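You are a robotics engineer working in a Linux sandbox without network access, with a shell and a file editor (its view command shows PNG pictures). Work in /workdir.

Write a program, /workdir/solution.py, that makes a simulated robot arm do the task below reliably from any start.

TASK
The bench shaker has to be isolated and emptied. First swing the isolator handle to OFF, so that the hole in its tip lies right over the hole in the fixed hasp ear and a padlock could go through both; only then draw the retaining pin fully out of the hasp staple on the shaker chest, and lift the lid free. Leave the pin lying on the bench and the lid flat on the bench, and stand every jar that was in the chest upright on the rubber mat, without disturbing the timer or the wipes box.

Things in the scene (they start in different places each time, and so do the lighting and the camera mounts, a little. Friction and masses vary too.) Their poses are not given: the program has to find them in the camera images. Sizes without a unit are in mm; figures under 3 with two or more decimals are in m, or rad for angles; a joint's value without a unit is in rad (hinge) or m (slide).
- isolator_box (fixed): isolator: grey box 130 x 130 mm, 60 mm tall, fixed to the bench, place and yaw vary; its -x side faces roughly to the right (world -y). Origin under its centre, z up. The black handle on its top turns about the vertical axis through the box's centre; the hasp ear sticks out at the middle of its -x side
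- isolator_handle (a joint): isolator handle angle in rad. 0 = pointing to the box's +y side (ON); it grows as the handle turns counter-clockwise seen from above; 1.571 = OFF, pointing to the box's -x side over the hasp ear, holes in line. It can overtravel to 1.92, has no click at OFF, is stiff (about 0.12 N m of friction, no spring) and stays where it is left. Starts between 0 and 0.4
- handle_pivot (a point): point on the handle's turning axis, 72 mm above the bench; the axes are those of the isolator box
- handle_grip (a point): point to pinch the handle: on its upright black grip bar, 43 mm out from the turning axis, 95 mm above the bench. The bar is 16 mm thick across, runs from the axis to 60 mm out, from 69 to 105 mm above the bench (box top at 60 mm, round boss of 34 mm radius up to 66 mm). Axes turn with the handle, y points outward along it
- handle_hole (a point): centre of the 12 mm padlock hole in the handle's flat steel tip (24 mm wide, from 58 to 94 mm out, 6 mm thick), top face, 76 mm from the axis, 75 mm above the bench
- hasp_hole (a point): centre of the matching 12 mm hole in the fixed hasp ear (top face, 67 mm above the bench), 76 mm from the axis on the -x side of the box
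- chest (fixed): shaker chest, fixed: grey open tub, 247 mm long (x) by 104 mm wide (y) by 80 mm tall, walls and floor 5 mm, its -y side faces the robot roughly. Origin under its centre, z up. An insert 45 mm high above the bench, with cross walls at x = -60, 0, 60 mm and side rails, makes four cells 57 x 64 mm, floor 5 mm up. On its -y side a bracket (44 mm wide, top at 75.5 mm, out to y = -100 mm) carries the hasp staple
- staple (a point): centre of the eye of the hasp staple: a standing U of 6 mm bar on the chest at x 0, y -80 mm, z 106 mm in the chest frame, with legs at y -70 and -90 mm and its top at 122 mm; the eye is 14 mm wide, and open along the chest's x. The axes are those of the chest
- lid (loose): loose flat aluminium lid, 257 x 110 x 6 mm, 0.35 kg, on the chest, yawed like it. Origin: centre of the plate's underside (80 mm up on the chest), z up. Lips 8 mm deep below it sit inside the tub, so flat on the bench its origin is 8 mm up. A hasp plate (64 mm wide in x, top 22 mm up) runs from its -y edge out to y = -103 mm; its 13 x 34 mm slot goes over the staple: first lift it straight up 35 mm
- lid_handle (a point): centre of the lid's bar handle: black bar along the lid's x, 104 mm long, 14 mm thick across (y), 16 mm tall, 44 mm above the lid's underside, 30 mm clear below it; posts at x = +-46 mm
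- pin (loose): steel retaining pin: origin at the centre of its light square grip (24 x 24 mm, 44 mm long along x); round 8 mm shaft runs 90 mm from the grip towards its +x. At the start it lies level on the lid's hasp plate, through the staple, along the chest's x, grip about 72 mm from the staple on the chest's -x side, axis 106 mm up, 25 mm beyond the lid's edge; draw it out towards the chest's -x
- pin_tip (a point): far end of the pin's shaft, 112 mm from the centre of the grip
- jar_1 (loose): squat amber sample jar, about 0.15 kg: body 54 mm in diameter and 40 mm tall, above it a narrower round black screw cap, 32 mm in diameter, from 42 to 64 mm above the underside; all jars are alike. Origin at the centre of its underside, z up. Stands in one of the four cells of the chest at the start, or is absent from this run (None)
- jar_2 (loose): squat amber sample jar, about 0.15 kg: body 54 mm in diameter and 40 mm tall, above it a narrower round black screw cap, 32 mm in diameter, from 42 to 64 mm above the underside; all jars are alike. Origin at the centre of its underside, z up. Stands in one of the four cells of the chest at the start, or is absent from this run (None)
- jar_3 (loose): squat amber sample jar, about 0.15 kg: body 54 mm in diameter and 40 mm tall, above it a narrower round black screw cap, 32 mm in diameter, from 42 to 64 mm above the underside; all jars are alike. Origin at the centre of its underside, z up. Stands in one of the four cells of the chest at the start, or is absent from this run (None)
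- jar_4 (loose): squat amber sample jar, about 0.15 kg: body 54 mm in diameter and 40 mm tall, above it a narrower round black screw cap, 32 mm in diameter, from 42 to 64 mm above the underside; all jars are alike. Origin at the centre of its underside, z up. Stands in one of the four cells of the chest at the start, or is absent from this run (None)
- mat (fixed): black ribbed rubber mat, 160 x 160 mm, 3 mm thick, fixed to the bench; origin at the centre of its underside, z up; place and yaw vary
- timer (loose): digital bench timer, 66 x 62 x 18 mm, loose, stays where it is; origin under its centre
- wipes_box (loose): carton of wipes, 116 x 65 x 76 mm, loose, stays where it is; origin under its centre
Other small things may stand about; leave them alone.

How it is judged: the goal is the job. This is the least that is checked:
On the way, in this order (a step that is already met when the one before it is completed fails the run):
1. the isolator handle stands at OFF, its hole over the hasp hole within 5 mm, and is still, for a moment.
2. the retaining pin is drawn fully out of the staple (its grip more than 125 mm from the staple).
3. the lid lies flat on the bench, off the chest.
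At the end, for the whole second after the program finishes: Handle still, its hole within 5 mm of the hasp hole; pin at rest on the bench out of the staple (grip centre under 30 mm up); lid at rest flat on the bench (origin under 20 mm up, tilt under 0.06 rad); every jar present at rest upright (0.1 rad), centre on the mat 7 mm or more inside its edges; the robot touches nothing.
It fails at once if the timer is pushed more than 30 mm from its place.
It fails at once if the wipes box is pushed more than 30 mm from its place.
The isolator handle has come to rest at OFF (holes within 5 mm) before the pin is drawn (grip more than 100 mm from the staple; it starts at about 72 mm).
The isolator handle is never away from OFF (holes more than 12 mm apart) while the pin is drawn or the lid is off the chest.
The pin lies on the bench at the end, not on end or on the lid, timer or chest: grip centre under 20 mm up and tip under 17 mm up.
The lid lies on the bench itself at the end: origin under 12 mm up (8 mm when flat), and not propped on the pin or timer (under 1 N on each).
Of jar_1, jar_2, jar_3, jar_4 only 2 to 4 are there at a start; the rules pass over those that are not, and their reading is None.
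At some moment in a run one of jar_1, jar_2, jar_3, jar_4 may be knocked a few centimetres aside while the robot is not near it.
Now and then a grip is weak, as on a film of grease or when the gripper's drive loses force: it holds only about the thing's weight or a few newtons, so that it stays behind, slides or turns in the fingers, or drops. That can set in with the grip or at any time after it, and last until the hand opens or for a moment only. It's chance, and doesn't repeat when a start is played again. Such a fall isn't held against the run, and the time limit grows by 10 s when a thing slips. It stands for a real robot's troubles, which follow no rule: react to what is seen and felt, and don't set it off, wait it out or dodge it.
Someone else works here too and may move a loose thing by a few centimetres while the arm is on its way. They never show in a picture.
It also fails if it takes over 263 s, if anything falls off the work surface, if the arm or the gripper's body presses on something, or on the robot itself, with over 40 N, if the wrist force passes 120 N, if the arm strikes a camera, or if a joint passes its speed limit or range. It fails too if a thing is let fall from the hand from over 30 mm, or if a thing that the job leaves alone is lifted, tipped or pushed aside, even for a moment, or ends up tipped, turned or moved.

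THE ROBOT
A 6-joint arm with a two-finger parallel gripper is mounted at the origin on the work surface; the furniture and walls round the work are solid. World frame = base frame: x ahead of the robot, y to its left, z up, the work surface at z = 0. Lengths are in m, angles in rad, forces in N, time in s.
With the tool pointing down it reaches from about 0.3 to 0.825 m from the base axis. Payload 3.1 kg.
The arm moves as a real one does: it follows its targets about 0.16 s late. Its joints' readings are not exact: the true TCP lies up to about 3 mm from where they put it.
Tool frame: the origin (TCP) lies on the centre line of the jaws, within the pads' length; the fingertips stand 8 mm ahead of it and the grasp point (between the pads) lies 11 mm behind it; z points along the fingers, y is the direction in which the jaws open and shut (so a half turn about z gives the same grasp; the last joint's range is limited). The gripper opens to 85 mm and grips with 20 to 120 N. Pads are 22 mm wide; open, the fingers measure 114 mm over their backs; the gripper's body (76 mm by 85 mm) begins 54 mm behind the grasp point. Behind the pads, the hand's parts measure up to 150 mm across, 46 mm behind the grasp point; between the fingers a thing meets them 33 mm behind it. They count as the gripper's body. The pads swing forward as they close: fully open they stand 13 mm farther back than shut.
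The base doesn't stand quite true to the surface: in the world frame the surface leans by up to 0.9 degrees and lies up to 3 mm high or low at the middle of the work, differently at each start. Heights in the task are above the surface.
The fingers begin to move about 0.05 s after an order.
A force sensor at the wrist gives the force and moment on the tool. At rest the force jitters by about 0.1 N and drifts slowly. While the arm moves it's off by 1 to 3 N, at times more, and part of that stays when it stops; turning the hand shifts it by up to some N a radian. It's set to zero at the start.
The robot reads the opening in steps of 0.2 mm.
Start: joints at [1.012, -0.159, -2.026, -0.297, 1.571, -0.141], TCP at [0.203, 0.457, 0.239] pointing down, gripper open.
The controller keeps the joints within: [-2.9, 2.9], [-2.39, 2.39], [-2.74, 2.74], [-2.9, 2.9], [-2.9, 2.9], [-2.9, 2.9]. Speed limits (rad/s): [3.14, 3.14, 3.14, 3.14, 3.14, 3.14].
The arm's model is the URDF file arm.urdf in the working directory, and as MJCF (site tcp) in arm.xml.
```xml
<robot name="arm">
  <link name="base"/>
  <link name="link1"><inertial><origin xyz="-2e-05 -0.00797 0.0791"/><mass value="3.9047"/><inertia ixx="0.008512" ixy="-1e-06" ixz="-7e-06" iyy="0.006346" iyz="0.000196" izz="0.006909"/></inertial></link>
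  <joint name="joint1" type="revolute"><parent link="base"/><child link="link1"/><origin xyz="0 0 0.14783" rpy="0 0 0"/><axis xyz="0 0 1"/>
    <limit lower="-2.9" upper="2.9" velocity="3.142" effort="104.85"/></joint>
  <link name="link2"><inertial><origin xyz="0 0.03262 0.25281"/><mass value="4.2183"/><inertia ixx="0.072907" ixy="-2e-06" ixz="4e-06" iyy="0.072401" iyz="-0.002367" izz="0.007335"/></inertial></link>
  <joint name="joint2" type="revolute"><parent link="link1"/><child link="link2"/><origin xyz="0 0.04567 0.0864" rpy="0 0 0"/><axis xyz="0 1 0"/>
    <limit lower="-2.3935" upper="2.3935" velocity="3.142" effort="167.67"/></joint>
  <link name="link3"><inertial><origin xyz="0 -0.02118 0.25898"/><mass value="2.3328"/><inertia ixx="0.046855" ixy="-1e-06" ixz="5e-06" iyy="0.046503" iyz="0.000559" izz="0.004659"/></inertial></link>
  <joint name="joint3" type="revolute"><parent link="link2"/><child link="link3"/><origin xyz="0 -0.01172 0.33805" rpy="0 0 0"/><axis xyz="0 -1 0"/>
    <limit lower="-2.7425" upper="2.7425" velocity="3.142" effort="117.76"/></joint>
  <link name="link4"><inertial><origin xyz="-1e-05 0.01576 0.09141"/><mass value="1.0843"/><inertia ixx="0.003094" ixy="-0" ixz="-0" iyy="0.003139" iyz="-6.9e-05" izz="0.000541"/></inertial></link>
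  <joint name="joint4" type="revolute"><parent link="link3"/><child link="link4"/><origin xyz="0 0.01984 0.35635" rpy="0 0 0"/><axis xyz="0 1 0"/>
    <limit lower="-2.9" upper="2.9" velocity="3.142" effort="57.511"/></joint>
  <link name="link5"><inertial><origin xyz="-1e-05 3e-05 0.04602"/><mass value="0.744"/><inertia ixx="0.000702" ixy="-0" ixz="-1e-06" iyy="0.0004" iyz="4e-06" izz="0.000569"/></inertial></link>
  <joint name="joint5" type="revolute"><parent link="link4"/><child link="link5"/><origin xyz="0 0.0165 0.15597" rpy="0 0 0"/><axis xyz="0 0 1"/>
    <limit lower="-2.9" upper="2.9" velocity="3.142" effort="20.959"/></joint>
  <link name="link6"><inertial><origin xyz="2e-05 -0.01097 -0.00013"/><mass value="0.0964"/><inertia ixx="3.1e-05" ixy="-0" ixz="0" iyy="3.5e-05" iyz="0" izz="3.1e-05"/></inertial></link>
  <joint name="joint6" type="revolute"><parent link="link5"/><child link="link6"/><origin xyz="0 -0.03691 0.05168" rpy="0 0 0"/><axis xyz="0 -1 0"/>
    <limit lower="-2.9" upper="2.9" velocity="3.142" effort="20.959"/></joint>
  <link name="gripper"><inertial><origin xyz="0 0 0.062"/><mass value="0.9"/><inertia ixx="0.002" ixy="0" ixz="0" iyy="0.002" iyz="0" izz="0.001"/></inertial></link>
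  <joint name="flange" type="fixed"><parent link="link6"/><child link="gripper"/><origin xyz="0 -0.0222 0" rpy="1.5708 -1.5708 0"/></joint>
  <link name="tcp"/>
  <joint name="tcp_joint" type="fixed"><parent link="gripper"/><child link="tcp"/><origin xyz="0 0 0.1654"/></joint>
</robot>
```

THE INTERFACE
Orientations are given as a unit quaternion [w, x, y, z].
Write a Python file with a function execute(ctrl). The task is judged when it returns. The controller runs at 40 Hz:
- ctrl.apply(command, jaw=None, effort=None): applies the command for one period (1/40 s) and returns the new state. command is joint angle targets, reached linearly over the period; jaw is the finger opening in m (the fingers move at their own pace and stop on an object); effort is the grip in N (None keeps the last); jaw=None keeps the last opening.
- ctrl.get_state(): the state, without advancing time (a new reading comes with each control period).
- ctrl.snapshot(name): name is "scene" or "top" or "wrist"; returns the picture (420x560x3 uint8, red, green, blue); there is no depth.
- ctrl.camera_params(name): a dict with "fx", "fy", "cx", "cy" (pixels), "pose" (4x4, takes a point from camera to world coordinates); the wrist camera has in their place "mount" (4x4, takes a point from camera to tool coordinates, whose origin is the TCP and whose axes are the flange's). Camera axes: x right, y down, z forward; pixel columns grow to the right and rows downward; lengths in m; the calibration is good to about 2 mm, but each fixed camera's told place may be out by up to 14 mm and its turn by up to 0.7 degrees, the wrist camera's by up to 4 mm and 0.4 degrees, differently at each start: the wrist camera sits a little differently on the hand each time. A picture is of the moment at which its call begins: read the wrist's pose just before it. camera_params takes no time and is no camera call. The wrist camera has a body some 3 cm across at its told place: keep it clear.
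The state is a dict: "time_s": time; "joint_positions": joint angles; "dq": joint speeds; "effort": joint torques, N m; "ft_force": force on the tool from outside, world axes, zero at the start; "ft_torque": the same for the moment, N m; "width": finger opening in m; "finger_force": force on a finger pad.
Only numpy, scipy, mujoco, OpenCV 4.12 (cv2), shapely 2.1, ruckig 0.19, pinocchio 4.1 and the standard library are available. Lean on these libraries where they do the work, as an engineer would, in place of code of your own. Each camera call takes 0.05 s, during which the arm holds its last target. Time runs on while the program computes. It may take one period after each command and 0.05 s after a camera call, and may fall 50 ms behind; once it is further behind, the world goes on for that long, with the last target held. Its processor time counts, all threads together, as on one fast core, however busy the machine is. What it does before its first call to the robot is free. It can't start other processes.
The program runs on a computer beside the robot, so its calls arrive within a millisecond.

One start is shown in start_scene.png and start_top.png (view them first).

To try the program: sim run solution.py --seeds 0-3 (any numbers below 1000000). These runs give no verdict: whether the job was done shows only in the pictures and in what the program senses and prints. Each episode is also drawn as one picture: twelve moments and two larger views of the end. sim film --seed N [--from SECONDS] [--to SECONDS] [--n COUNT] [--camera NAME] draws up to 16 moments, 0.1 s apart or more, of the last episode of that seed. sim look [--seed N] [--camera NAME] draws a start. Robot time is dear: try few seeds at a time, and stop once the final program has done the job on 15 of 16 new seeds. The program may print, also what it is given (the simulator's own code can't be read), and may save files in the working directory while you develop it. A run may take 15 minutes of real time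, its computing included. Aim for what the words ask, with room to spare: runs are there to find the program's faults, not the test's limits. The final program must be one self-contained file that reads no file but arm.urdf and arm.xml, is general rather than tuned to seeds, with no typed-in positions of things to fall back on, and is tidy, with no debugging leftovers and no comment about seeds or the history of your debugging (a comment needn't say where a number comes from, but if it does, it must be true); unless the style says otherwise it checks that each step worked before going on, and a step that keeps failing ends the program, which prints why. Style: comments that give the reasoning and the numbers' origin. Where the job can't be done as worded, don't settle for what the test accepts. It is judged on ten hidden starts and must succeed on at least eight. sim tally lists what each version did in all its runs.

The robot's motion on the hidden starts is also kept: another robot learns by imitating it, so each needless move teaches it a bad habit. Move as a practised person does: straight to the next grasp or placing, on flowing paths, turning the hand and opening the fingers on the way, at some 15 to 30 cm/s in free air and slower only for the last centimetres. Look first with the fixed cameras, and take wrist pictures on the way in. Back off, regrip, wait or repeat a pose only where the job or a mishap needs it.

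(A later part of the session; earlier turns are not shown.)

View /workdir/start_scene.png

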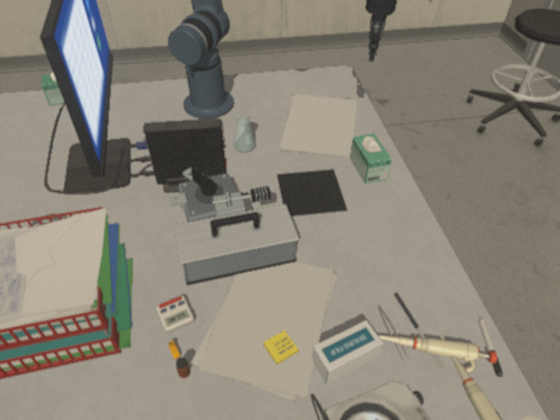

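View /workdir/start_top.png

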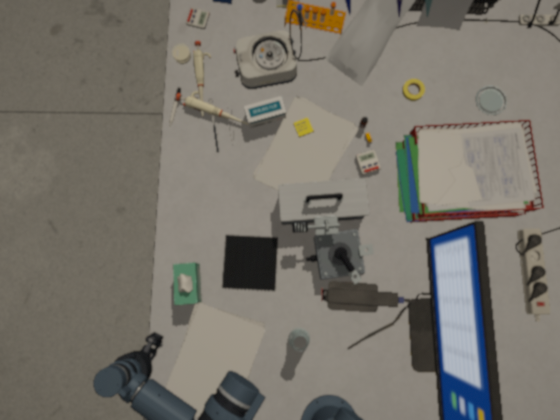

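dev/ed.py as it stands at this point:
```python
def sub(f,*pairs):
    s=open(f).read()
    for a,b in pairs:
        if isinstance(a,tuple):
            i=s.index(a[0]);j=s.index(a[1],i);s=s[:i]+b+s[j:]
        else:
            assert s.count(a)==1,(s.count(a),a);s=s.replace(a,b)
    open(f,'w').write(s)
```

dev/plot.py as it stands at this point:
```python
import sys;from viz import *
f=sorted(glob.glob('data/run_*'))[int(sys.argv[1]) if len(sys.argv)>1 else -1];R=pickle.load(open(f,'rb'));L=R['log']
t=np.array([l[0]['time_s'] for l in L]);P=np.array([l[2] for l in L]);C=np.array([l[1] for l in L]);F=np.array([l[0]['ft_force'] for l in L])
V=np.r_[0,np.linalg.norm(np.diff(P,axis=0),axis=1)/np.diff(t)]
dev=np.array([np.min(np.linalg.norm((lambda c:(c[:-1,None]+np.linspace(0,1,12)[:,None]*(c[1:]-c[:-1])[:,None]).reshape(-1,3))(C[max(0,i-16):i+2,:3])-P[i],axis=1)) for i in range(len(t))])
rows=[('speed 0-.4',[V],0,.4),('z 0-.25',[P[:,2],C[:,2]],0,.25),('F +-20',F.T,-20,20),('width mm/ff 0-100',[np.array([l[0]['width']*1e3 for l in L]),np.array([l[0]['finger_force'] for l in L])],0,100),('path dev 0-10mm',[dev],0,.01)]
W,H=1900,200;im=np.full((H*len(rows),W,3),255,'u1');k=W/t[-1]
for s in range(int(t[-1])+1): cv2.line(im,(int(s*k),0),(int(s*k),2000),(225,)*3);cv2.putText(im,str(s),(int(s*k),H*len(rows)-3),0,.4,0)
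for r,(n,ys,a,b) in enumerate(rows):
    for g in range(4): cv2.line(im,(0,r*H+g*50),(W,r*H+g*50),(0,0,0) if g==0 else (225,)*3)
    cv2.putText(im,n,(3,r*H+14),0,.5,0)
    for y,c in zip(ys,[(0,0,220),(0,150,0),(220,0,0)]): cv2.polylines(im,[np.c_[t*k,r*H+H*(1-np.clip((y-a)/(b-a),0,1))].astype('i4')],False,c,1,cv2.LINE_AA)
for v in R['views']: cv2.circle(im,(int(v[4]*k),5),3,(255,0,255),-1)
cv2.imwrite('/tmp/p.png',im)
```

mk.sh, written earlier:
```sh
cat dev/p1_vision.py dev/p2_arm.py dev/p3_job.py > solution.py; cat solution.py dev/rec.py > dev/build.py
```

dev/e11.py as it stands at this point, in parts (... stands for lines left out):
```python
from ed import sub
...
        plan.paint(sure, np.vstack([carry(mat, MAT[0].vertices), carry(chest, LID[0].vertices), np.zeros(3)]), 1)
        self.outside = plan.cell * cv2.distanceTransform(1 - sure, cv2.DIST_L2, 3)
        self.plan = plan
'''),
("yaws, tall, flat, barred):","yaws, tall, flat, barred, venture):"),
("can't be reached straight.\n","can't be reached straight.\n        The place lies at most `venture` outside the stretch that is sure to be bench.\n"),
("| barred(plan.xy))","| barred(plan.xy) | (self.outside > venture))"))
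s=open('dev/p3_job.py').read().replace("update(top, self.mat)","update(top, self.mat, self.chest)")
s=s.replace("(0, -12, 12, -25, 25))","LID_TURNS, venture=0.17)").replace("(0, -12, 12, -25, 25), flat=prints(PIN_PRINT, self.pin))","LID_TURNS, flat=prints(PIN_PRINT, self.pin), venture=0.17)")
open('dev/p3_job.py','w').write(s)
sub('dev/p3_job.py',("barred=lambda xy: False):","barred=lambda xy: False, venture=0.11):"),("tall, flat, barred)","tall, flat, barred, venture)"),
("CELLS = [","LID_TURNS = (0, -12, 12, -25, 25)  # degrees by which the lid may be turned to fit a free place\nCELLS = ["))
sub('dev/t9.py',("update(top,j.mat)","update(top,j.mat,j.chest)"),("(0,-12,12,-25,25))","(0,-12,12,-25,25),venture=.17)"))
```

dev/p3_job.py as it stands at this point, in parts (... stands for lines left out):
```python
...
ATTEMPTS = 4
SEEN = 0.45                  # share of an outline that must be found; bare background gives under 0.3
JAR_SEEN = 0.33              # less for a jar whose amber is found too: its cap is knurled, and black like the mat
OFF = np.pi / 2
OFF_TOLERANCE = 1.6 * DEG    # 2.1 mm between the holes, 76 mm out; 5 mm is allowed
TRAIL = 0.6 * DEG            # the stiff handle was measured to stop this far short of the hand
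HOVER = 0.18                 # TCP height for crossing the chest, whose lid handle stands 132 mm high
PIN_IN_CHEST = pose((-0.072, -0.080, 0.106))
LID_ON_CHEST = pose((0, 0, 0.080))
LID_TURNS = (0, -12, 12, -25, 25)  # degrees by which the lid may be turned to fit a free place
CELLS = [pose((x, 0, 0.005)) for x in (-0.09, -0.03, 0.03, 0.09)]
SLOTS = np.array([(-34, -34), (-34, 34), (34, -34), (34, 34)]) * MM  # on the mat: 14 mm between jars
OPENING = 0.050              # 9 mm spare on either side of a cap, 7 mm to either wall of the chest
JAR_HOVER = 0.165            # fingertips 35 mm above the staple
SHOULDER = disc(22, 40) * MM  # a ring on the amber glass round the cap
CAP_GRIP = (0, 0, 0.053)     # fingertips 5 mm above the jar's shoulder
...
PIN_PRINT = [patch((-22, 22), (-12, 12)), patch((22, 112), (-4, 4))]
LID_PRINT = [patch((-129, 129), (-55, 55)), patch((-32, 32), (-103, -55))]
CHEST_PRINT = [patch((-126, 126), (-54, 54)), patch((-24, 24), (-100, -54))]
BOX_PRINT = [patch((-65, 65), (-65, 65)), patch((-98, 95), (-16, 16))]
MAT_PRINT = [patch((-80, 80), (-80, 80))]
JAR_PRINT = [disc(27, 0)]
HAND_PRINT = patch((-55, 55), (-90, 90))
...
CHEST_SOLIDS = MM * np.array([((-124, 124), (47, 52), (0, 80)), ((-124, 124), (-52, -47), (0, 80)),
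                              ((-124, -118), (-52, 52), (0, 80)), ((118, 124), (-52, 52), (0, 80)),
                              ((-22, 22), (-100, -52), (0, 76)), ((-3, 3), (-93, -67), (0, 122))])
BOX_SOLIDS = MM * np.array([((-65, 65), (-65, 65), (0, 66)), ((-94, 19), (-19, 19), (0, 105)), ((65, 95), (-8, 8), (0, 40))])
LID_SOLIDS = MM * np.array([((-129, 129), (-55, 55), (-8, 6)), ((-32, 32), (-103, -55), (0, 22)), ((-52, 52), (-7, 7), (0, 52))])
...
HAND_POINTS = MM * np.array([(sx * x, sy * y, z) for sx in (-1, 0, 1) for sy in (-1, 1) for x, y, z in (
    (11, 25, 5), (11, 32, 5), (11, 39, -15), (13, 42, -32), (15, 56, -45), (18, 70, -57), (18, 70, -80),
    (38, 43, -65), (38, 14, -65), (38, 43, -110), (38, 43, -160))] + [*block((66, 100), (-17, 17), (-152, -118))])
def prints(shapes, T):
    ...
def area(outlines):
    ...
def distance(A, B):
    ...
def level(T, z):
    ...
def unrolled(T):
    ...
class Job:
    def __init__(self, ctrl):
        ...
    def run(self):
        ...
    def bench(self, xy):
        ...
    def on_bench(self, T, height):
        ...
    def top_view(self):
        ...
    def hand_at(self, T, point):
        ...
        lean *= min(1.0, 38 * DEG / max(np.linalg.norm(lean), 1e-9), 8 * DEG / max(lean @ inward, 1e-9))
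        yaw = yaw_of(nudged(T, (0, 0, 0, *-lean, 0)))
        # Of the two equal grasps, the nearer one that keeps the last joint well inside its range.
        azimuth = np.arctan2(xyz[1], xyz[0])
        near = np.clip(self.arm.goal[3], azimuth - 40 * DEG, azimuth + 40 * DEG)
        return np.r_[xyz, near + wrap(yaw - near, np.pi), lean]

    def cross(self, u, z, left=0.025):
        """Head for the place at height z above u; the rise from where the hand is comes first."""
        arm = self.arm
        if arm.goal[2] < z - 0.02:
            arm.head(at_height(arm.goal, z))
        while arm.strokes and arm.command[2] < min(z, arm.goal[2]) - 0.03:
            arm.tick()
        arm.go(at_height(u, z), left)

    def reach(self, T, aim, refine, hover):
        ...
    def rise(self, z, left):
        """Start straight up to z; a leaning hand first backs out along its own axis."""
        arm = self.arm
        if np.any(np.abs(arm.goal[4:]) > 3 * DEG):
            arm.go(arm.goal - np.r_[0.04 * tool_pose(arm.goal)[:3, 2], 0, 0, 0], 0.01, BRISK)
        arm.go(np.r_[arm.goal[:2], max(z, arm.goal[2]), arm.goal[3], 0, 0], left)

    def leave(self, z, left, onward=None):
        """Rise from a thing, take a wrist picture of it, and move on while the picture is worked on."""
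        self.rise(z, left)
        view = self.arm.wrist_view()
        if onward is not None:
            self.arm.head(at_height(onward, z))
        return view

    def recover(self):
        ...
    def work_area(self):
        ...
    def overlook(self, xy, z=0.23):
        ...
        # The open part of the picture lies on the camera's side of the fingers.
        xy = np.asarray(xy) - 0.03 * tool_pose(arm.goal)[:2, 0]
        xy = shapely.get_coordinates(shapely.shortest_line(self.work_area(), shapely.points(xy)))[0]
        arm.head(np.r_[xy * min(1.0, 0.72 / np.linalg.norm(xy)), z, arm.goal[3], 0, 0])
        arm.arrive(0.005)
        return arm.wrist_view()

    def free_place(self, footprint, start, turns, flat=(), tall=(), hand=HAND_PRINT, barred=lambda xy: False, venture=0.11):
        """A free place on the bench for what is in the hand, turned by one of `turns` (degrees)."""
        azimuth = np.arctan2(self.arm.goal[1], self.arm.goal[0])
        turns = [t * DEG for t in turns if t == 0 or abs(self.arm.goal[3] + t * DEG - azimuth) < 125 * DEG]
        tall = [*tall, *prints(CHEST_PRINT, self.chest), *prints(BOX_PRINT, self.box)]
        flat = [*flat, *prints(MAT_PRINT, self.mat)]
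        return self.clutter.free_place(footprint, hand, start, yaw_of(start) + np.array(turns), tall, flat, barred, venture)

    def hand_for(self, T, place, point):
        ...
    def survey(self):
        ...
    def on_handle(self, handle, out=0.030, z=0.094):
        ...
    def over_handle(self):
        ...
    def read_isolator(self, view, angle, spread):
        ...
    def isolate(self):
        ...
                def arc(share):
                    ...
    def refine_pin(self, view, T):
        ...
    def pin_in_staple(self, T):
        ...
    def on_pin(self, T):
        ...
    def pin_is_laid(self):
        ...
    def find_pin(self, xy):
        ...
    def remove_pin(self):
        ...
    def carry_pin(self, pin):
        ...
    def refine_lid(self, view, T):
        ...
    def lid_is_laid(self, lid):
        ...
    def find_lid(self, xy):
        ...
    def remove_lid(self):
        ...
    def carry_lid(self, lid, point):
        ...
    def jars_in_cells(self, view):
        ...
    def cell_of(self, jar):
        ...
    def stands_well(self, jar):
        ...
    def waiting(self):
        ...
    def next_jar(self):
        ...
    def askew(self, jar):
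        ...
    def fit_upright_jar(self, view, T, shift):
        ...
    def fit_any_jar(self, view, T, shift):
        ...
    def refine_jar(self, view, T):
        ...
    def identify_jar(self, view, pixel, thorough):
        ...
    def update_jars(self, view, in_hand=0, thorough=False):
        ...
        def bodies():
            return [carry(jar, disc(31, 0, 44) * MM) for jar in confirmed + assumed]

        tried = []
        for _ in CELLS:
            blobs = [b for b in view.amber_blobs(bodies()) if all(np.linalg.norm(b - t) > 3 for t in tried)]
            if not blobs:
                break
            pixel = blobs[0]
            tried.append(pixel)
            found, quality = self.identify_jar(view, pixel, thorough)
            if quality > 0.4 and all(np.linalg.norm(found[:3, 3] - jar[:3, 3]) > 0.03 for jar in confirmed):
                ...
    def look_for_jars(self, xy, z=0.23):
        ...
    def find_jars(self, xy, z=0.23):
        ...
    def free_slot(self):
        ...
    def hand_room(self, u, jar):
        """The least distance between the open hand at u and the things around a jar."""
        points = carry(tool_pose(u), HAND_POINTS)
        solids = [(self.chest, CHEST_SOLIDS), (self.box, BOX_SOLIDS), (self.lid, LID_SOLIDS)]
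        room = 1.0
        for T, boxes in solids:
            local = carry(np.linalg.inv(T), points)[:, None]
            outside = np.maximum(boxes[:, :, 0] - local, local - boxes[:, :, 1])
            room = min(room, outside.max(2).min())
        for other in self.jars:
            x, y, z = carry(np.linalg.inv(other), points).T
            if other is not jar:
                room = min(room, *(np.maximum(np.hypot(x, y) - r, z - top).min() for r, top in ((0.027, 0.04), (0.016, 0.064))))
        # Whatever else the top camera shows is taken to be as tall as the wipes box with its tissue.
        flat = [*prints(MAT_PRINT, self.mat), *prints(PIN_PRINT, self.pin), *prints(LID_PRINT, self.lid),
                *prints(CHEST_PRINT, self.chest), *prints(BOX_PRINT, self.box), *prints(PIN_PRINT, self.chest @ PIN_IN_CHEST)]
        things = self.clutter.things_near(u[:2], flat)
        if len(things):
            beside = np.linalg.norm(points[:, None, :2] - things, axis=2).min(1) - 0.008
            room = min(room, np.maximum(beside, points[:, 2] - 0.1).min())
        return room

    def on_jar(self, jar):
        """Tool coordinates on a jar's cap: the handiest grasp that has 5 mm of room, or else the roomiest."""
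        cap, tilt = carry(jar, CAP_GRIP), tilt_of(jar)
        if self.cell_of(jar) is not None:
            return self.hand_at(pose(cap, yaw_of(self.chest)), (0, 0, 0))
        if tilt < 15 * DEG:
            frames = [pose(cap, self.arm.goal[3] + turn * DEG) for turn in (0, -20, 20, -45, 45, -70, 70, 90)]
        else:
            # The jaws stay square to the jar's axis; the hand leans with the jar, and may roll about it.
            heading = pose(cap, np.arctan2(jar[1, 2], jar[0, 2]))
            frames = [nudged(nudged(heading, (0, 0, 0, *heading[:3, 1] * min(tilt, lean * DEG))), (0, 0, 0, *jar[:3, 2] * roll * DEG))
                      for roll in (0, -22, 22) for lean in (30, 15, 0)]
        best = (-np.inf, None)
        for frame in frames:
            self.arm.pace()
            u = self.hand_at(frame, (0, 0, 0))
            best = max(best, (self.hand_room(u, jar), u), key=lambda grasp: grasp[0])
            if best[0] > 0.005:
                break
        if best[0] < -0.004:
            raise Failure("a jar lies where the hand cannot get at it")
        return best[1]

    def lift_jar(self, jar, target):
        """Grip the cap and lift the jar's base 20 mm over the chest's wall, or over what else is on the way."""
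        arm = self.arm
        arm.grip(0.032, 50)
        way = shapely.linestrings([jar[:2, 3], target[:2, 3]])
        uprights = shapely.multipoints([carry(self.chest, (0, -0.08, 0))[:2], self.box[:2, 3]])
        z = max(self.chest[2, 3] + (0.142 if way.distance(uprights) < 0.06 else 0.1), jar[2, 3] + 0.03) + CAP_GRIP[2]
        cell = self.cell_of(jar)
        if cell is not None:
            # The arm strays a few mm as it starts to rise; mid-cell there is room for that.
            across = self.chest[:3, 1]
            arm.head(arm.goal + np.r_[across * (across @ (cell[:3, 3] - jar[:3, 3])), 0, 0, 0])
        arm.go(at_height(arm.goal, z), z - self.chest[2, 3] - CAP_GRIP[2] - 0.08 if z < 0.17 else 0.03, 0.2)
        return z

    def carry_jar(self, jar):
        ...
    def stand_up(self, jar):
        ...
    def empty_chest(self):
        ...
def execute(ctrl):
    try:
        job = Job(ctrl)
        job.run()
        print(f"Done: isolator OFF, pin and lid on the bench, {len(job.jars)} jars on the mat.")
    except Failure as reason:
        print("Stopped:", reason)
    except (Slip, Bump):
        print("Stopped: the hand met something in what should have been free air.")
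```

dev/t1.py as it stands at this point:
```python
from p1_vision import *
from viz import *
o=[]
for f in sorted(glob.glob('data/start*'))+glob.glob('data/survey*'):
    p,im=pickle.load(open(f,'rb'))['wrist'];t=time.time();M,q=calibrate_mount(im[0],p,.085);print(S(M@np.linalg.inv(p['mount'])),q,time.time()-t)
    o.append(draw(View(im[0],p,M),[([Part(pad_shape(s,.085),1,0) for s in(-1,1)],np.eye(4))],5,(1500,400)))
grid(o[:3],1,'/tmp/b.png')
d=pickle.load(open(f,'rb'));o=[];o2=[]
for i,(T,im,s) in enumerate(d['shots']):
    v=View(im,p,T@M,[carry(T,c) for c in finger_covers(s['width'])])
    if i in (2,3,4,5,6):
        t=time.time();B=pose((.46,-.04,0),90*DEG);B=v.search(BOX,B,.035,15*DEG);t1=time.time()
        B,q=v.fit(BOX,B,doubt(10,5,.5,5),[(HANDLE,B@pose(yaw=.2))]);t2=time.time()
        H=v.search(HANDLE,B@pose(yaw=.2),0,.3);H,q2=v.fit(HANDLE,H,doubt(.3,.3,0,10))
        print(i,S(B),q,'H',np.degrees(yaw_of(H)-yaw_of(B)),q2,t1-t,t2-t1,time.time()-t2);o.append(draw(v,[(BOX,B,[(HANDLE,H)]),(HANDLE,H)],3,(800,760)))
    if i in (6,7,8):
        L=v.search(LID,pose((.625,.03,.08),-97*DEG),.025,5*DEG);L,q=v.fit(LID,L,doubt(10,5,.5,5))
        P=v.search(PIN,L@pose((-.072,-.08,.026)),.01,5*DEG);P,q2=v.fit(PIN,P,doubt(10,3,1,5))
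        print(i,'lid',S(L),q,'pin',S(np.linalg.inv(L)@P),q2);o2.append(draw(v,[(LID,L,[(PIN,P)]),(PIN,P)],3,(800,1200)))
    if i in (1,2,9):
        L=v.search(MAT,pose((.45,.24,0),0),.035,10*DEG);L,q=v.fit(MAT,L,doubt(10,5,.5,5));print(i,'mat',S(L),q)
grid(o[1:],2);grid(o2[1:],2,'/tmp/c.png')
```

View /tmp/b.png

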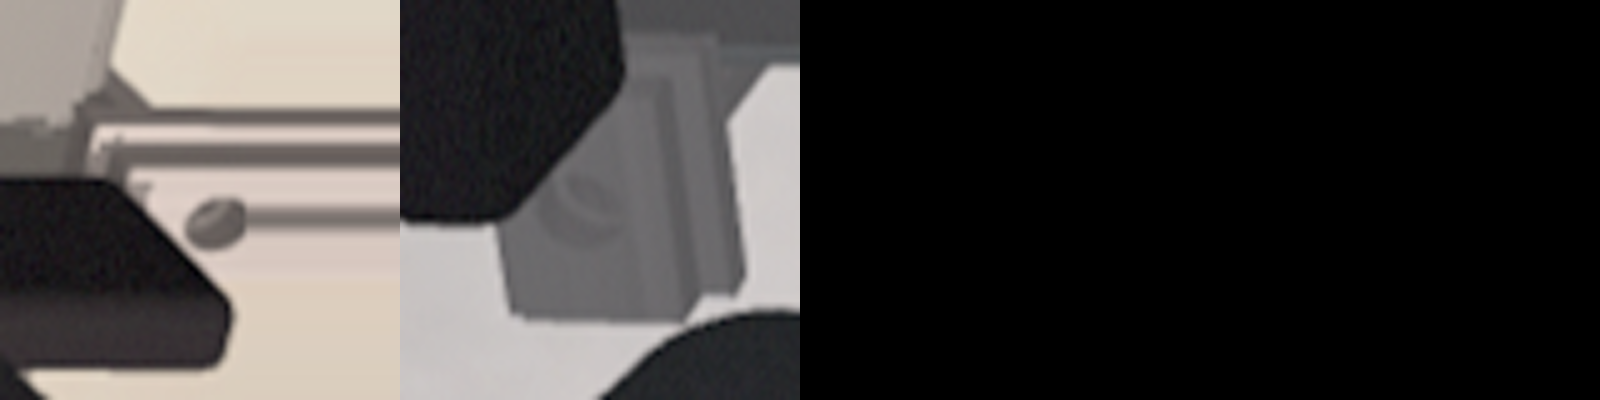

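```bash
cd /workdir; cat > dev/e12.py <<'E'
from ed import sub
sub('dev/p3_job.py',
("z - self.chest[2, 3] - CAP_GRIP[2] - 0.08 if z < 0.17 else 0.03, 0.2)","0.025, 0.2)"),
("            found, quality = self.identify_jar(view, pixel, thorough)\n",
'''            # In passing, the long search over all slants is made only for a missing jar that is in full view.
            missing = len(confirmed) + len(assumed) + in_hand < self.jar_count
            in_view = view.sees(view.on_plane(pixel, 0.04) + disc(40, 0) * MM).all()
            found, quality = self.identify_jar(view, pixel, thorough or (missing and in_view))
'''),
("        print(f\"Done:","        print(f\"Done:"),
("    def free_place(self, footprint, start, turns, flat=(), tall=(), hand=HAND_PRINT, barred=lambda xy: False, venture=0.11):\n","    def free_place(self, footprint, start, turns, flat=(), tall=(), hand=HAND_PRINT,\n                   barred=lambda xy: False, venture=0.11):\n"),
('''            frames = [nudged(nudged(heading, (0, 0, 0, *heading[:3, 1] * min(tilt, lean * DEG))), (0, 0, 0, *jar[:3, 2] * roll * DEG))
                      for roll in (0, -22, 22) for lean in (30, 15, 0)]
''','''            leaning = [nudged(heading, (0, 0, 0, *heading[:3, 1] * min(tilt, lean * DEG))) for lean in (30, 15, 0)]
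            frames = [nudged(T, (0, 0, 0, *jar[:3, 2] * roll * DEG)) for roll in (0, -22, 22) for T in leaning]
'''),
('''                room = min(room, *(np.maximum(np.hypot(x, y) - r, z - top).min() for r, top in ((0.027, 0.04), (0.016, 0.064))))
''','''                for radius, top in ((0.027, 0.04), (0.016, 0.064)):
                    room = min(room, np.maximum(np.hypot(x, y) - radius, z - top).min())
'''),
("    def cross(self, u, z, left=0.025):","    def cross(self, u, z, left):"),
("    def leave(self, z, left, onward=None):","    def leave(self, z, left, onward):"),
)
E
python dev/e12.py; sh dev/mk.sh; cat > dev/hook.py <<'E'

def _run(self):
    self.survey(); self.isolate(); a=self.arm
    h=carry(self.box,(-.076,0,.075)); a.halt(a.command); a.go(at_height(a.goal,.24),.01)
    a.go(np.r_[h[0]-.0587,h[1]+.0587,.24,-np.pi/4,0,0],0); a.arrive(); v=a.wrist_view()
    cv2.imwrite(f'data/hole_{time.time_ns()}.png',cv2.resize(cv2.getRectSubPix(v.image,(90,90),tuple(map(float,v.project(h))))[...,::-1],None,fx=6,fy=6,interpolation=cv2.INTER_CUBIC))
    a.go(np.r_[.52,.05,.24,1.4,0,0],.02)
    op,hf,n=self.on_pin,self.hand_for,[]
    def on_pin(T):
        u=op(T)
        if not n: u[4:]=-self.chest[:2,1]*LEAN*DEG
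        return u
    def hand_for(*k):
        u=hf(*k)
        if not n: u[4:]=a.goal[4:]
        n.append(1); return u
    self.on_pin,self.hand_for=on_pin,hand_for
    self.remove_pin()
Job.run=_run
E
for p in "20 45" "21 55"; do set -- $p; (cat dev/build.py dev/hook.py; echo LEAN=$2) > dev/hk$1.py; sim run dev/hk$1.py --seeds $1; done; python dev/plot.py -1; python -c "
import cv2,glob,numpy as np
cv2.imwrite('/tmp/b.png',np.hstack([cv2.imread(f) for f in sorted(glob.glob('data/hole_*'))]))"
```

View /tmp/b.png

View /tmp/p.png

```text
seed 20: ran (19.92 s)
  peaks (forces smoothed over 0.04 s; joint_speed as a share of its limit): {'wrist_N': 14.36, 'joint_speed': 0.49}
  printed:
    7.0 isolate 90.01
    18.6 remove_pin [324.5 270.5   9. ] yaw -89.84 tilt [-1.6 -4.1]
    Done: isolator OFF, pin and lid on the bench, 0 jars on the mat.
    data/run_1799230656_38.pkl
seed 20 drawn, picture: /workdir/pics/film_33_20.png
1 run
seed 21: ran (19.47 s)
  peaks (forces smoothed over 0.04 s; joint_speed as a share of its limit): {'wrist_N': 29.17, 'joint_speed': 0.49}
  printed:
    7.1 isolate 90.29
    18.2 remove_pin [317.7 226.1  16.1] yaw -96.16 tilt [-0.  -4.3]
    Done: isolator OFF, pin and lid on the bench, 0 jars on the mat.
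    data/run_1799230707_913.pkl
seed 21 drawn, picture: /workdir/pics/film_34_21.png
1 run
```

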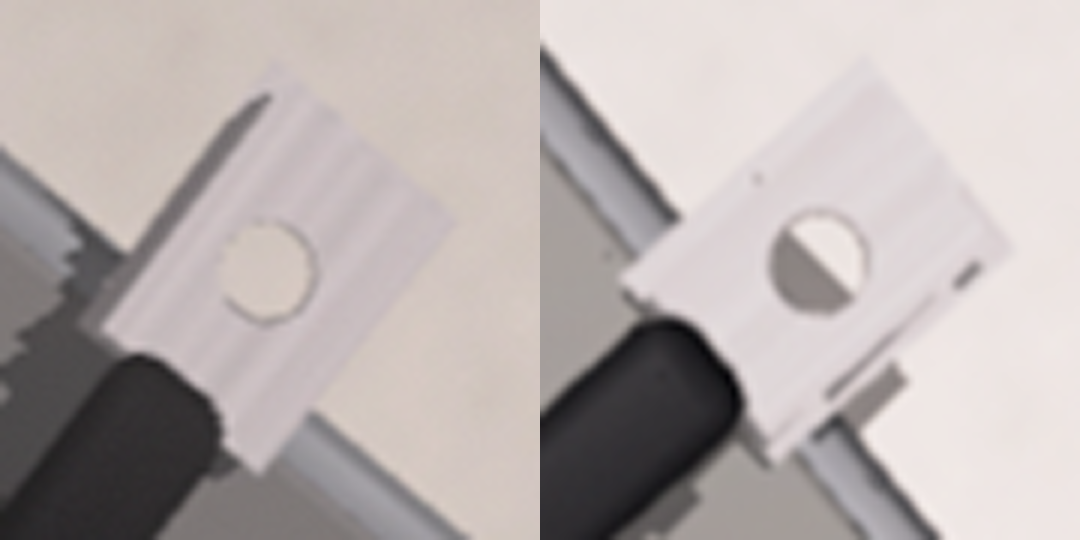

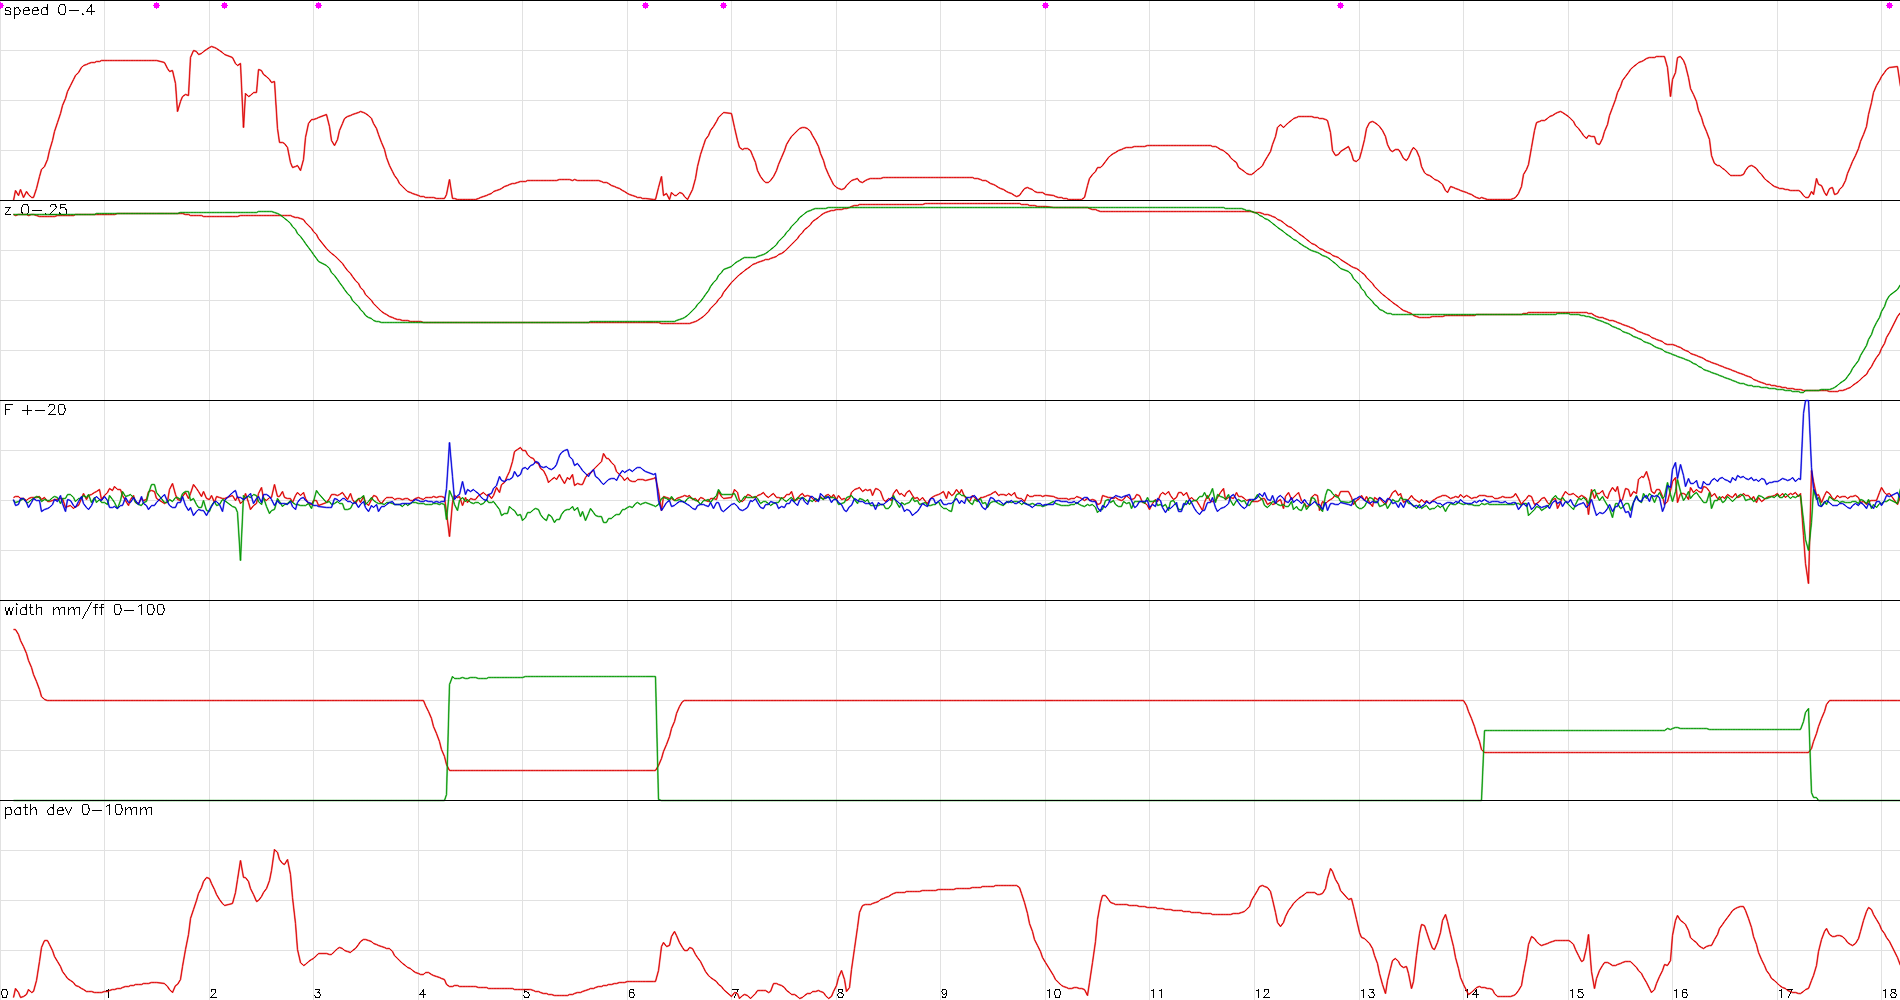

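```bash
cd /workdir && sh dev/mk.sh && wc solution.py && sed -n 1,420p solution.py
```

```bash
cd /workdir && sed -n 421,860p solution.py
```

```bash
cd /workdir && sed -n 861,1400p solution.py; sim tally
```

```text
 1484  9272 74729 solution.py
import copy
import itertools
import time

import cv2
import mujoco
import numpy as np
import ruckig
import shapely
from scipy.spatial.transform import Rotation

MM = 1e-3
DEG = np.pi / 180
cv2.setNumThreads(1)


class Failure(Exception):
    """A step of the job keeps failing; the message says why."""


# ---------------------------------------------------------------- geometry

def pose(xyz=(0, 0, 0), yaw=0.0):
    c, s = np.cos(yaw), np.sin(yaw)
    T = np.eye(4)
    T[:2, :2] = [[c, -s], [s, c]]
    T[:3, 3] = xyz
    return T


def carry(T, points):
    return np.asarray(points, float) @ T[:3, :3].T + T[:3, 3]


def yaw_of(T):
    return np.arctan2(T[1, 0], T[0, 0])


def tilt_of(T):
    return np.arccos(np.clip(T[2, 2], -1, 1))


def wrap(angle, period=2 * np.pi):
    return (angle + period / 2) % period - period / 2


def nudged(T, step):
    """T shifted by step[:3] and turned about its own origin by the rotation vector step[3:]."""
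    out = T.copy()
    out[:3, :3] = cv2.Rodrigues(np.asarray(step[3:], float))[0] @ T[:3, :3]
    out[:3, 3] += step[:3]
    return out


# ---------------------------------------------------------------- shapes (mm)

def block(x, y, z, radius=0.0):
    """Vertices of a box with the given ranges, its edges rounded to `radius`."""
    spans = np.array([x, y, z], float)
    signs = np.array(list(itertools.product((-1, 1), repeat=3)))
    corners = spans.mean(1) + signs * (np.ptp(spans, axis=1) / 2 - radius)
    if not radius:
        return corners
    octant = np.array(list(itertools.product((0, 1), repeat=3))[1:], float)
    octant /= np.linalg.norm(octant, axis=1, keepdims=True)
    return (corners[:, None] + radius * signs[:, None] * octant).reshape(-1, 3)


def disc(radius, *heights, x=0.0, y=0.0):
    """Vertices of a disc (one height) or of an upright cylinder (two)."""
    a = np.linspace(0, 2 * np.pi, 24, endpoint=False)
    return np.vstack([np.c_[x + radius * np.cos(a), y + radius * np.sin(a), np.full(24, z)] for z in heights])


DARK, LIGHT, EITHER, COVER = 1, -1, 0, None


class Part:
    """A convex piece of a thing, whose outline is looked for in pictures.

    shade tells how it stands out from what lies behind it (a COVER only hides).  It hides the
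    outlines of parts on its own or a lower layer.  contrast is the relative step in brightness
    that counts as a clear edge.
    """

    def __init__(self, vertices, shade, layer, contrast=0.15):
        self.vertices = np.asarray(vertices, float) * MM
        self.shade, self.layer, self.contrast = shade, layer, contrast


# Sizes are the task's; roundings, screws, hub, ear and stripes were read off wrist pictures.
HUB = disc(18, 69, 82)
BAR = block((-8, 8), (0, 60), (69, 105), 4)
TIP = block((-12, 12), (58, 94), (69, 75))
BOX = [Part(block((-65, 65), (-65, 65), (0, 59), 5), DARK, 0),
       Part(disc(34, 60, 66), DARK, 1, 0.1),
       *[Part(disc(4.3, 61.5, x=x, y=y), LIGHT, 1) for x in (-51, 51) for y in (-51, 51)],
       Part(block((-98, -60), (-15, 15), (63, 67)), COVER, 1),
       Part(HUB, DARK, 2, 0.4)]
HANDLE = [Part(TIP, EITHER, 3), Part(HUB, DARK, 4, 0.4), Part(BAR, DARK, 4, 0.4)]
PIN = [Part(disc(4, 22, 112)[:, [2, 0, 1]], EITHER, 3),
       Part(block((-22, 22), (-12, 12), (-12, 12), 3), DARK, 4, 0.4),
       *[Part(block((x - 1.2, x + 1.2), (-12.6, 12.6), (12, 12.6)), LIGHT, 5, 0.4) for x in (-12, -4, 4, 12)]]
LID = [Part(block((-128.5, 128.5), (-55, 55), (0, 6)), EITHER, 0, 0.1),
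       Part(block((-32, 32), (-103, -55), (18, 22)), EITHER, 1, 0.1),
       Part(block((-52, 52), (-7, 7), (36, 52), 4), DARK, 2, 0.4),
       *[Part(block((x - 6, x + 6), (-6, 6), (7, 44), 2), DARK, 2, 0.4) for x in (-46, 46)]]
MAT = [Part(block((-80, 80), (-80, 80), (0, 3)), DARK, 0, 0.4)]
CAP = Part(disc(16, 46, 64), DARK, 1, 0.4)  # the domed shoulder hides its lower rim
JAR = [Part(np.vstack([disc(27, 30), disc(25.3, 41)]), EITHER, 0, 0.25), CAP]  # the shoulder, above the label
WHOLE_JAR = [Part(np.vstack([disc(27, 2, 34), disc(25.3, 40)]), EITHER, 1), CAP]


def pad_shape(side, width):
    """A finger pad in the tool frame; the pads swing back 13 mm as they open."""
    tip = pad_tip(width) / MM
    y = width / MM / 2
    profile = block((-11, 11), (-4, 4), (tip - 37.5, tip), 4)
    return np.vstack([profile * [1, 0, 1] + [0, side * face, 0] for face in (y, y + 7)])


def pad_tip(width):
    """How far the fingertips stand ahead of the TCP (they travel on an arc)."""
    return 0.008 - 0.013 * (width / 0.085) ** 2.5


def finger_covers(width):
    """Generous hulls of both fingers and their linkages, in the tool frame."""
    tip, y = pad_tip(width) / MM, width / MM / 2
    for side in (-1, 1):
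        yield np.vstack([block((-12, 12), (y - 1, y + 9), (tip - 10, tip + 1)),
                         block((-15, 15), (y - 2, y + 20), (tip - 45, tip - 36))]) * [MM, side * MM, MM]
        yield np.vstack([block((-20, 20), (y - 2, y + 24), (tip - 50, tip - 36)),
                         block((-20, 20), (12, 75), (-85, -70))]) * [MM, side * MM, MM]


# ---------------------------------------------------------------- pictures

class View:
    """One picture with its camera pose, and what is known to block the sight in it.

    Long computations call pace() often, so that the arm keeps moving meanwhile.
    """

    def __init__(self, image, params, camera, covers=(), pace=lambda: None):
        self.image, self.pace = image, pace
        self.colour = cv2.GaussianBlur(image.astype(np.float32), (0, 0), 0.7)
        self.grey = cv2.cvtColor(self.colour, cv2.COLOR_RGB2GRAY)
        self.focal = np.array([params["fx"], params["fy"]])
        self.centre = np.array([params["cx"], params["cy"]])
        self.camera = camera
        self.clear = np.zeros(image.shape[:2], np.uint8)
        self.clear[3:-3, 3:-3] = 1
        for points in covers:
            cv2.fillConvexPoly(self.clear, self.silhouette(points), 0)

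    def local(self, points):
        return (points - self.camera[:3, 3]) @ self.camera[:3, :3]

    def project(self, points):
        p = self.local(points)
        return p[..., :2] / np.maximum(p[..., 2:], 0.01) * self.focal + self.centre

    def on_plane(self, pixel, z):
        ray = self.camera[:3, :3] @ np.r_[(np.asarray(pixel) - self.centre) / self.focal, 1]
        return self.camera[:3, 3] + ray * (z - self.camera[2, 3]) / ray[2]

    def sees(self, points):
        return sample(self.clear, self.project(points)[None], cv2.INTER_NEAREST)[0] > 0

    def outline(self, parts, T, others=(), spacing=4.0):
        """Visible points on the parts' outlines: place on the thing, outward normal, shade, contrast."""
        self.pace()
        hulls = []
        placed = [(part, T, True) for part in parts] + [(part, P, False) for group, P in others for part in group]
        for part, P, own in placed:
            pixels = self.project(carry(P, part.vertices))
            order = cv2.convexHull(pixels.astype(np.float32), returnPoints=False)[:, 0]
            side = np.roll(pixels[order], -1, 0) - pixels[order]
            length = np.linalg.norm(side, axis=1) + 1e-9
            hulls.append((part, own, order, pixels[order], side[:, ::-1] * [1, -1] / length[:, None], length))
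        rows = []
        for part, own, order, _, normal, length in hulls:
            if own and part.shade is not COVER:
                run = np.r_[0, np.cumsum(length)]
                count = int(np.clip(run[-1] / spacing, 8, 90))
                at = (np.arange(count) + 0.5) * run[-1] / count
                i = np.searchsorted(run, at) - 1
                share = ((at - run[i]) / length[i])[:, None]
                points = part.vertices[order[i]] * (1 - share) + part.vertices[order[(i + 1) % len(order)]] * share
                rows.append(np.c_[points, normal[i], np.tile([part.shade, part.contrast, part.layer, len(rows)], (count, 1))])
        rows = np.vstack(rows)
        world = carry(T, rows[:, :3])
        pixels, keep, index = self.project(world), self.sees(world), 0
        for part, own, _, corners, normal, _ in hulls:
            hidden = (rows[:, 7] <= part.layer) & ((pixels @ normal.T - (corners * normal).sum(1)).max(1) < 1.0)
            if own and part.shade is not COVER:
                hidden &= rows[:, 8] != index
                index += 1
            keep &= ~hidden
        rows = rows[keep]
        return rows[:, :3], rows[:, 3:5], rows[:, 5], rows[:, 6]

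    def edges(self, pixels, normal, shade, contrast, reach):
        """Brightness steps along each normal, -reach..reach px: as they are, and scored from 0 to 1."""
        line = pixels[:, None] + np.arange(-reach - 1, reach + 2)[:, None] * normal[:, None]
        along = normal[:, None, ::-1] * [1, -1]
        profile = (sample(self.colour, line + along) + sample(self.colour, line - along)) / 2
        rise = profile[:, 2:] - profile[:, :-2]
        step = np.where(shade[:, None] == EITHER, np.abs(rise).mean(2), np.maximum(shade[:, None] * rise.mean(2), 0))
        relative = step / ((profile[:, 2:] + profile[:, :-2]).mean(2) / 2 + 12)
        return step, relative ** 2 / (relative ** 2 + (contrast[:, None] / 2) ** 2)

    def jacobian(self, points, origin):
        """Pixel motion of world points for the six components of a `nudged` step about origin."""
        p = self.local(points)
        d = np.zeros((len(p), 2, 3))
        d[:, 0, 0] = d[:, 1, 1] = 1
        d[:, :, 2] = -p[:, :2] / p[:, 2:]
        d = (d * self.focal[:, None] / p[:, 2, None, None]) @ self.camera[:3, :3].T
        return np.concatenate([d, np.cross((points - origin)[:, None], d)], 2)

    def search(self, parts, T, shift, turn, others=()):
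        """The best match on a grid of level shifts (+-shift) and turns about the vertical (+-turn)."""
        pixel = self.local(T[:3, 3])[2] / self.focal[0]
        cell = max(1.5 * pixel, shift / 9)
        ticks = np.arange(-int(shift / cell), int(shift / cell) + 1) * cell
        shifts = np.array(list(itertools.product(ticks, ticks)))
        size = max(np.linalg.norm(part.vertices[:, :2], axis=1).max() for part in parts)
        blurred = cv2.GaussianBlur(np.log(self.grey + 12), (0, 0), max(0.6 * cell / pixel, 0.8))
        gain = 3.0 * max(0.6 * cell / pixel, 1.0)
        slope = np.dstack([cv2.Sobel(blurred, -1, *order, scale=gain / 8) * self.clear for order in ((1, 0), (0, 1))])
        best = (-np.inf, T)
        for angle in np.linspace(-turn, turn, 2 * int(np.ceil(turn * size / cell / 2.5)) + 1):
            turned = nudged(T, (0, 0, 0, 0, 0, angle))
            points, normal, shade, contrast = self.outline(parts, turned, others, spacing=9.0)
            if len(points) < 6:
                continue
            world = carry(turned, points)
            moved = np.tensordot(shifts, self.jacobian(world, T[:3, 3])[:, :, :2], (1, 2))
            g = sample(slope, self.project(world) + moved)
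            rise = (g[..., 0] * normal[:, 0] + g[..., 1] * normal[:, 1]) / contrast
            rise = np.where(shade == EITHER, np.abs(rise), np.maximum(rise * shade, 0))
            score = (rise / (rise + 1)) @ contrast / contrast.sum()
            if score.max() > best[0]:
                best = (score.max(), nudged(turned, (*shifts[score.argmax()], 0, 0, 0, 0)))
        return best[1]

    def fit(self, parts, T, sigma, others=(), reaches=(7, 4, 2), prior=None):
        """Pull the parts' outlines onto the picture's edges, from T, by robust least squares.

        sigma is the doubt in the prior pose (x, y, z and three turns).  Returns the pose and the
        share of its visible outline that lies on a clear edge (0 if too little of it shows).
        """
        prior = T if prior is None else prior
        stiffness = np.diag(1 / np.maximum(sigma, 1e-6) ** 2)
        for reach in reaches:
            points, normal, shade, contrast = self.outline(parts, T, others)
            if len(points) < 10:
                return T, 0.0
            pixels = self.project(carry(T, points))
            step, score = self.edges(pixels, normal, shade, contrast, reach + 1)
            before, peak, after = step[:, :-2], step[:, 1:-1], step[:, 2:]
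            offsets = np.arange(-reach, reach + 1)
            score = score[:, 1:-1] * ((peak >= before) & (peak >= after))
            pick = np.arange(len(points)), (score * np.exp(-0.5 * (offsets / reach) ** 2)).argmax(1)
            between = 0.5 * (after - before)[pick] / np.maximum((2 * peak - before - after)[pick], 1e-3)
            target = (pixels * normal).sum(1) + offsets[pick[1]] + np.clip(between, -0.5, 0.5)
            score = score[pick]
            for scale in (reach / 2, reach / 3, reach / 3):
                world = carry(T, points)
                miss = target - (self.project(world) * normal).sum(1)
                J = (self.jacobian(world, T[:3, 3]) * normal[:, :, None]).sum(1)
                weight = score / (1 + (miss / scale) ** 2) ** 2
                away = np.r_[T[:3, 3] - prior[:3, 3], cv2.Rodrigues(T[:3, :3] @ prior[:3, :3].T)[0][:, 0]]
                T = nudged(T, np.linalg.solve(J.T * weight @ J + stiffness, J.T @ (weight * miss) - stiffness @ away))
        return T, float(np.average(score * (np.abs(miss) < 1.2), weights=contrast))

    def track(self, parts, T, shift, turn, sigma, others=()):
        """Search about T, coarsely and then finely, and fit."""
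        if shift > 0.015:
            T = self.search(parts, T, shift, turn, others)
            shift, turn = shift / 4, turn / 4
        return self.fit(parts, self.search(parts, T, shift, turn, others), sigma, others)

    def silhouette(self, points):
        return cv2.convexHull(self.project(points).round().astype(np.int32))

    def in_red(self):
        """The same view in red light only, in which amber glass is bright against black caps and rubber."""
        view = copy.copy(self)
        view.grey = np.ascontiguousarray(self.colour[..., 0])
        view.colour = cv2.merge([view.grey] * 3)
        return view

    def amber_blobs(self, explained):
        """Pixel centres of the amber patches, largest first, outside the hulls of some sets of world points."""
        self.pace()
        mask = (amber(self.colour) & (self.clear > 0)).astype(np.uint8)
        for points in explained:
            cv2.fillConvexPoly(mask, self.silhouette(points), 0)
        # A jar on its side shows two bands of amber with its 22 mm label between them: join those.
        reach = int(0.013 * self.focal[0] / (self.camera[2, 3] - 0.04))
        count, labels = cv2.connectedComponents(cv2.dilate(cv2.erode(mask, np.ones((2, 2))), np.ones((2 * reach + 1,) * 2)))
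        rows, columns = np.nonzero(mask)
        blobs = []
        for label in range(1, count):
            pixels = np.c_[columns, rows][labels[rows, columns] == label]
            place = self.on_plane(pixels.mean(0), 0.04)
            size = len(pixels) * (self.local(place)[2] / self.focal[0]) ** 2
            # An upright jar shows some 1400 mm^2 of amber.
            if size > 200 * MM ** 2 and 0.25 < np.hypot(*place[:2]) < 0.82:
                blobs.append((size, pixels.mean(0)))
        return [centre for _, centre in sorted(blobs, key=lambda blob: -blob[0])]

    def amber_share(self, points):
        """How much of the visible ones among some world points is of the jars' colour."""
        seen = self.sees(points)
        return float(amber(sample(self.colour, self.project(points)[None]))[0, seen].mean()) if seen.any() else 0.0


def amber(colour):
    """The jars' glass reads about (120, 68, 20); the ratios hold in shadow and under tinted light."""
    red, green, blue = np.moveaxis(colour, -1, 0)
    return (red > 1.7 * blue + 6) & (green < 0.78 * red) & (green > 0.35 * red) & (green > 1.3 * blue)


def sample(image, pixels, mode=cv2.INTER_LINEAR):
    return cv2.remap(image, pixels.astype(np.float32), None, mode, borderMode=cv2.BORDER_REPLICATE)


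def doubt(xy, z, tilt, yaw):
    """Standard deviations for a fit, from mm and degrees."""
    return np.array([xy * MM, xy * MM, z * MM, tilt * DEG, tilt * DEG, yaw * DEG])


def calibrate_mount(image, params, width, pace):
    """The wrist camera's true place on the hand, from where the two pads appear in its picture."""
    view = View(image, params, params["mount"], pace=pace)
    tip = pad_tip(width) / MM
    parts = [Part(pad_shape(side, width), DARK, 0, 0.4) for side in (-1, 1)]
    parts += [Part(block((-11, 11), sorted((side * (width / MM / 2 + 4), side * 70)), (tip - 45, tip - 5)), COVER, 1) for side in (-1, 1)]
    parts += [Part(block((-11, 11), (-70, 70), (tip - 50, tip - 30)), COVER, 1)]
    T = view.search(parts, np.eye(4), 0.008, 0)
    T, quality = view.fit(parts, T, doubt(4, 3, 0, 0.3), reaches=(12, 8, 4, 2), prior=np.eye(4))
    return np.linalg.inv(T) @ params["mount"], quality


# ---------------------------------------------------------------- the bench seen from above

class Plan:
    """A picture redrawn as a map of the level plane at height z, in a square about `centre`."""

    def __init__(self, view, z, cell, centre=(0.48, 0.12), half=0.48):
        self.cell, self.pace = cell, view.pace
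        ticks = np.arange(-half, half, cell)
        self.xy = np.stack(np.meshgrid(centre[0] + ticks, centre[1] + ticks, indexing="ij"), -1)
        pixels = view.project(np.dstack([self.xy, np.full(self.xy.shape[:2], z)]))
        self.colour = sample(view.colour, pixels)
        self.grey = sample(view.grey, pixels)
        self.clear = sample(view.clear, pixels, cv2.INTER_NEAREST) > 0
        self.radius = np.hypot(self.xy[..., 0], self.xy[..., 1])

    def stencil(self, shapes, yaw):
        """Convex shapes, as (vertices in mm, value), turned by yaw and painted about a kernel's centre."""
        half = int(max(np.linalg.norm(v[:, :2], axis=1).max() for v, _ in shapes) * MM / self.cell) + 1
        canvas = np.zeros((2 * half + 1, 2 * half + 1), np.float32)
        for vertices, value in shapes:
            self.paint(canvas, carry(pose(yaw=yaw), vertices * MM), value, -half * self.cell)
        return canvas

    def paint(self, canvas, points, value, origin=None):
        cells = (points[:, :2] - (self.xy[0, 0] if origin is None else origin)) / self.cell
        cv2.fillConvexPoly(canvas, cv2.convexHull((cells[:, ::-1] * 16).round().astype(np.int32)), value, shift=4)

    def filtered(self, image, kernel):
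        self.pace()
        return cv2.filter2D(image, -1, kernel)

    def match(self, drawing, yaws, count=1):
        """(pose at z = 0, correlation) of the places within reach that look most like a drawing.

        A drawing lists (vertices in mm, grey); its first shape is the ground it is compared over.
        """
        grey = np.log(self.grey + 25)
        best, best_yaw = np.full(grey.shape, -1.0), np.zeros(grey.shape)
        for yaw in yaws:
            sketch, ground = self.stencil(drawing, yaw), self.stencil([(drawing[0][0], 1.0)], yaw)
            area = ground.sum()
            sketch = (sketch - sketch[ground > 0].mean()) * ground
            variance = self.filtered(grey ** 2, ground / area) - self.filtered(grey, ground / area) ** 2
            score = self.filtered(grey, sketch) / np.sqrt((variance + 0.01) * (sketch ** 2).sum() * area)
            best_yaw[score > best] = yaw
            best = np.maximum(best, score)
        best[(self.radius < 0.25) | (self.radius > 0.86) | ~self.clear] = -1
        found = []
        for _ in range(count):
            at = np.unravel_index(best.argmax(), best.shape)
            found.append((pose((*self.xy[at], 0), best_yaw[at]), best[at]))
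            best[np.linalg.norm(self.xy - self.xy[at], axis=2) < 0.045] = -1
        return found


def patch(x, y):
    return block(x, y, (0, 0))


MAT_DRAWING = [(patch((-100, 100), (-100, 100)), 1.0), (patch((-80, 80), (-80, 80)), 0.0)]
LID_DRAWING = [(patch((-100, 100), (-38, 38)), 1.0), (patch((-52, 52), (-6, 6)), 0.0)]
BOX_DRAWING = [(disc(62, 0), 1.0), (disc(33, 0), 0.75), (disc(17, 0), 0.0), (patch((-6, 6), (0, 60)), 0.0)]
PIN_DRAWING = [(patch((-20, 20), (-10, 10)), 0.0), *[(patch((x - 0.6, x + 0.6), (-10, 10)), 1.0) for x in (-12, -4, 4, 12)]]


class Clutter:
    """What stands on the bench, from top pictures, and the choice of free places on it."""

    def __init__(self):
        self.plan = self.steps = self.shade = self.tint = self.solid = self.outside = None

    def update(self, view, mat, chest):
```

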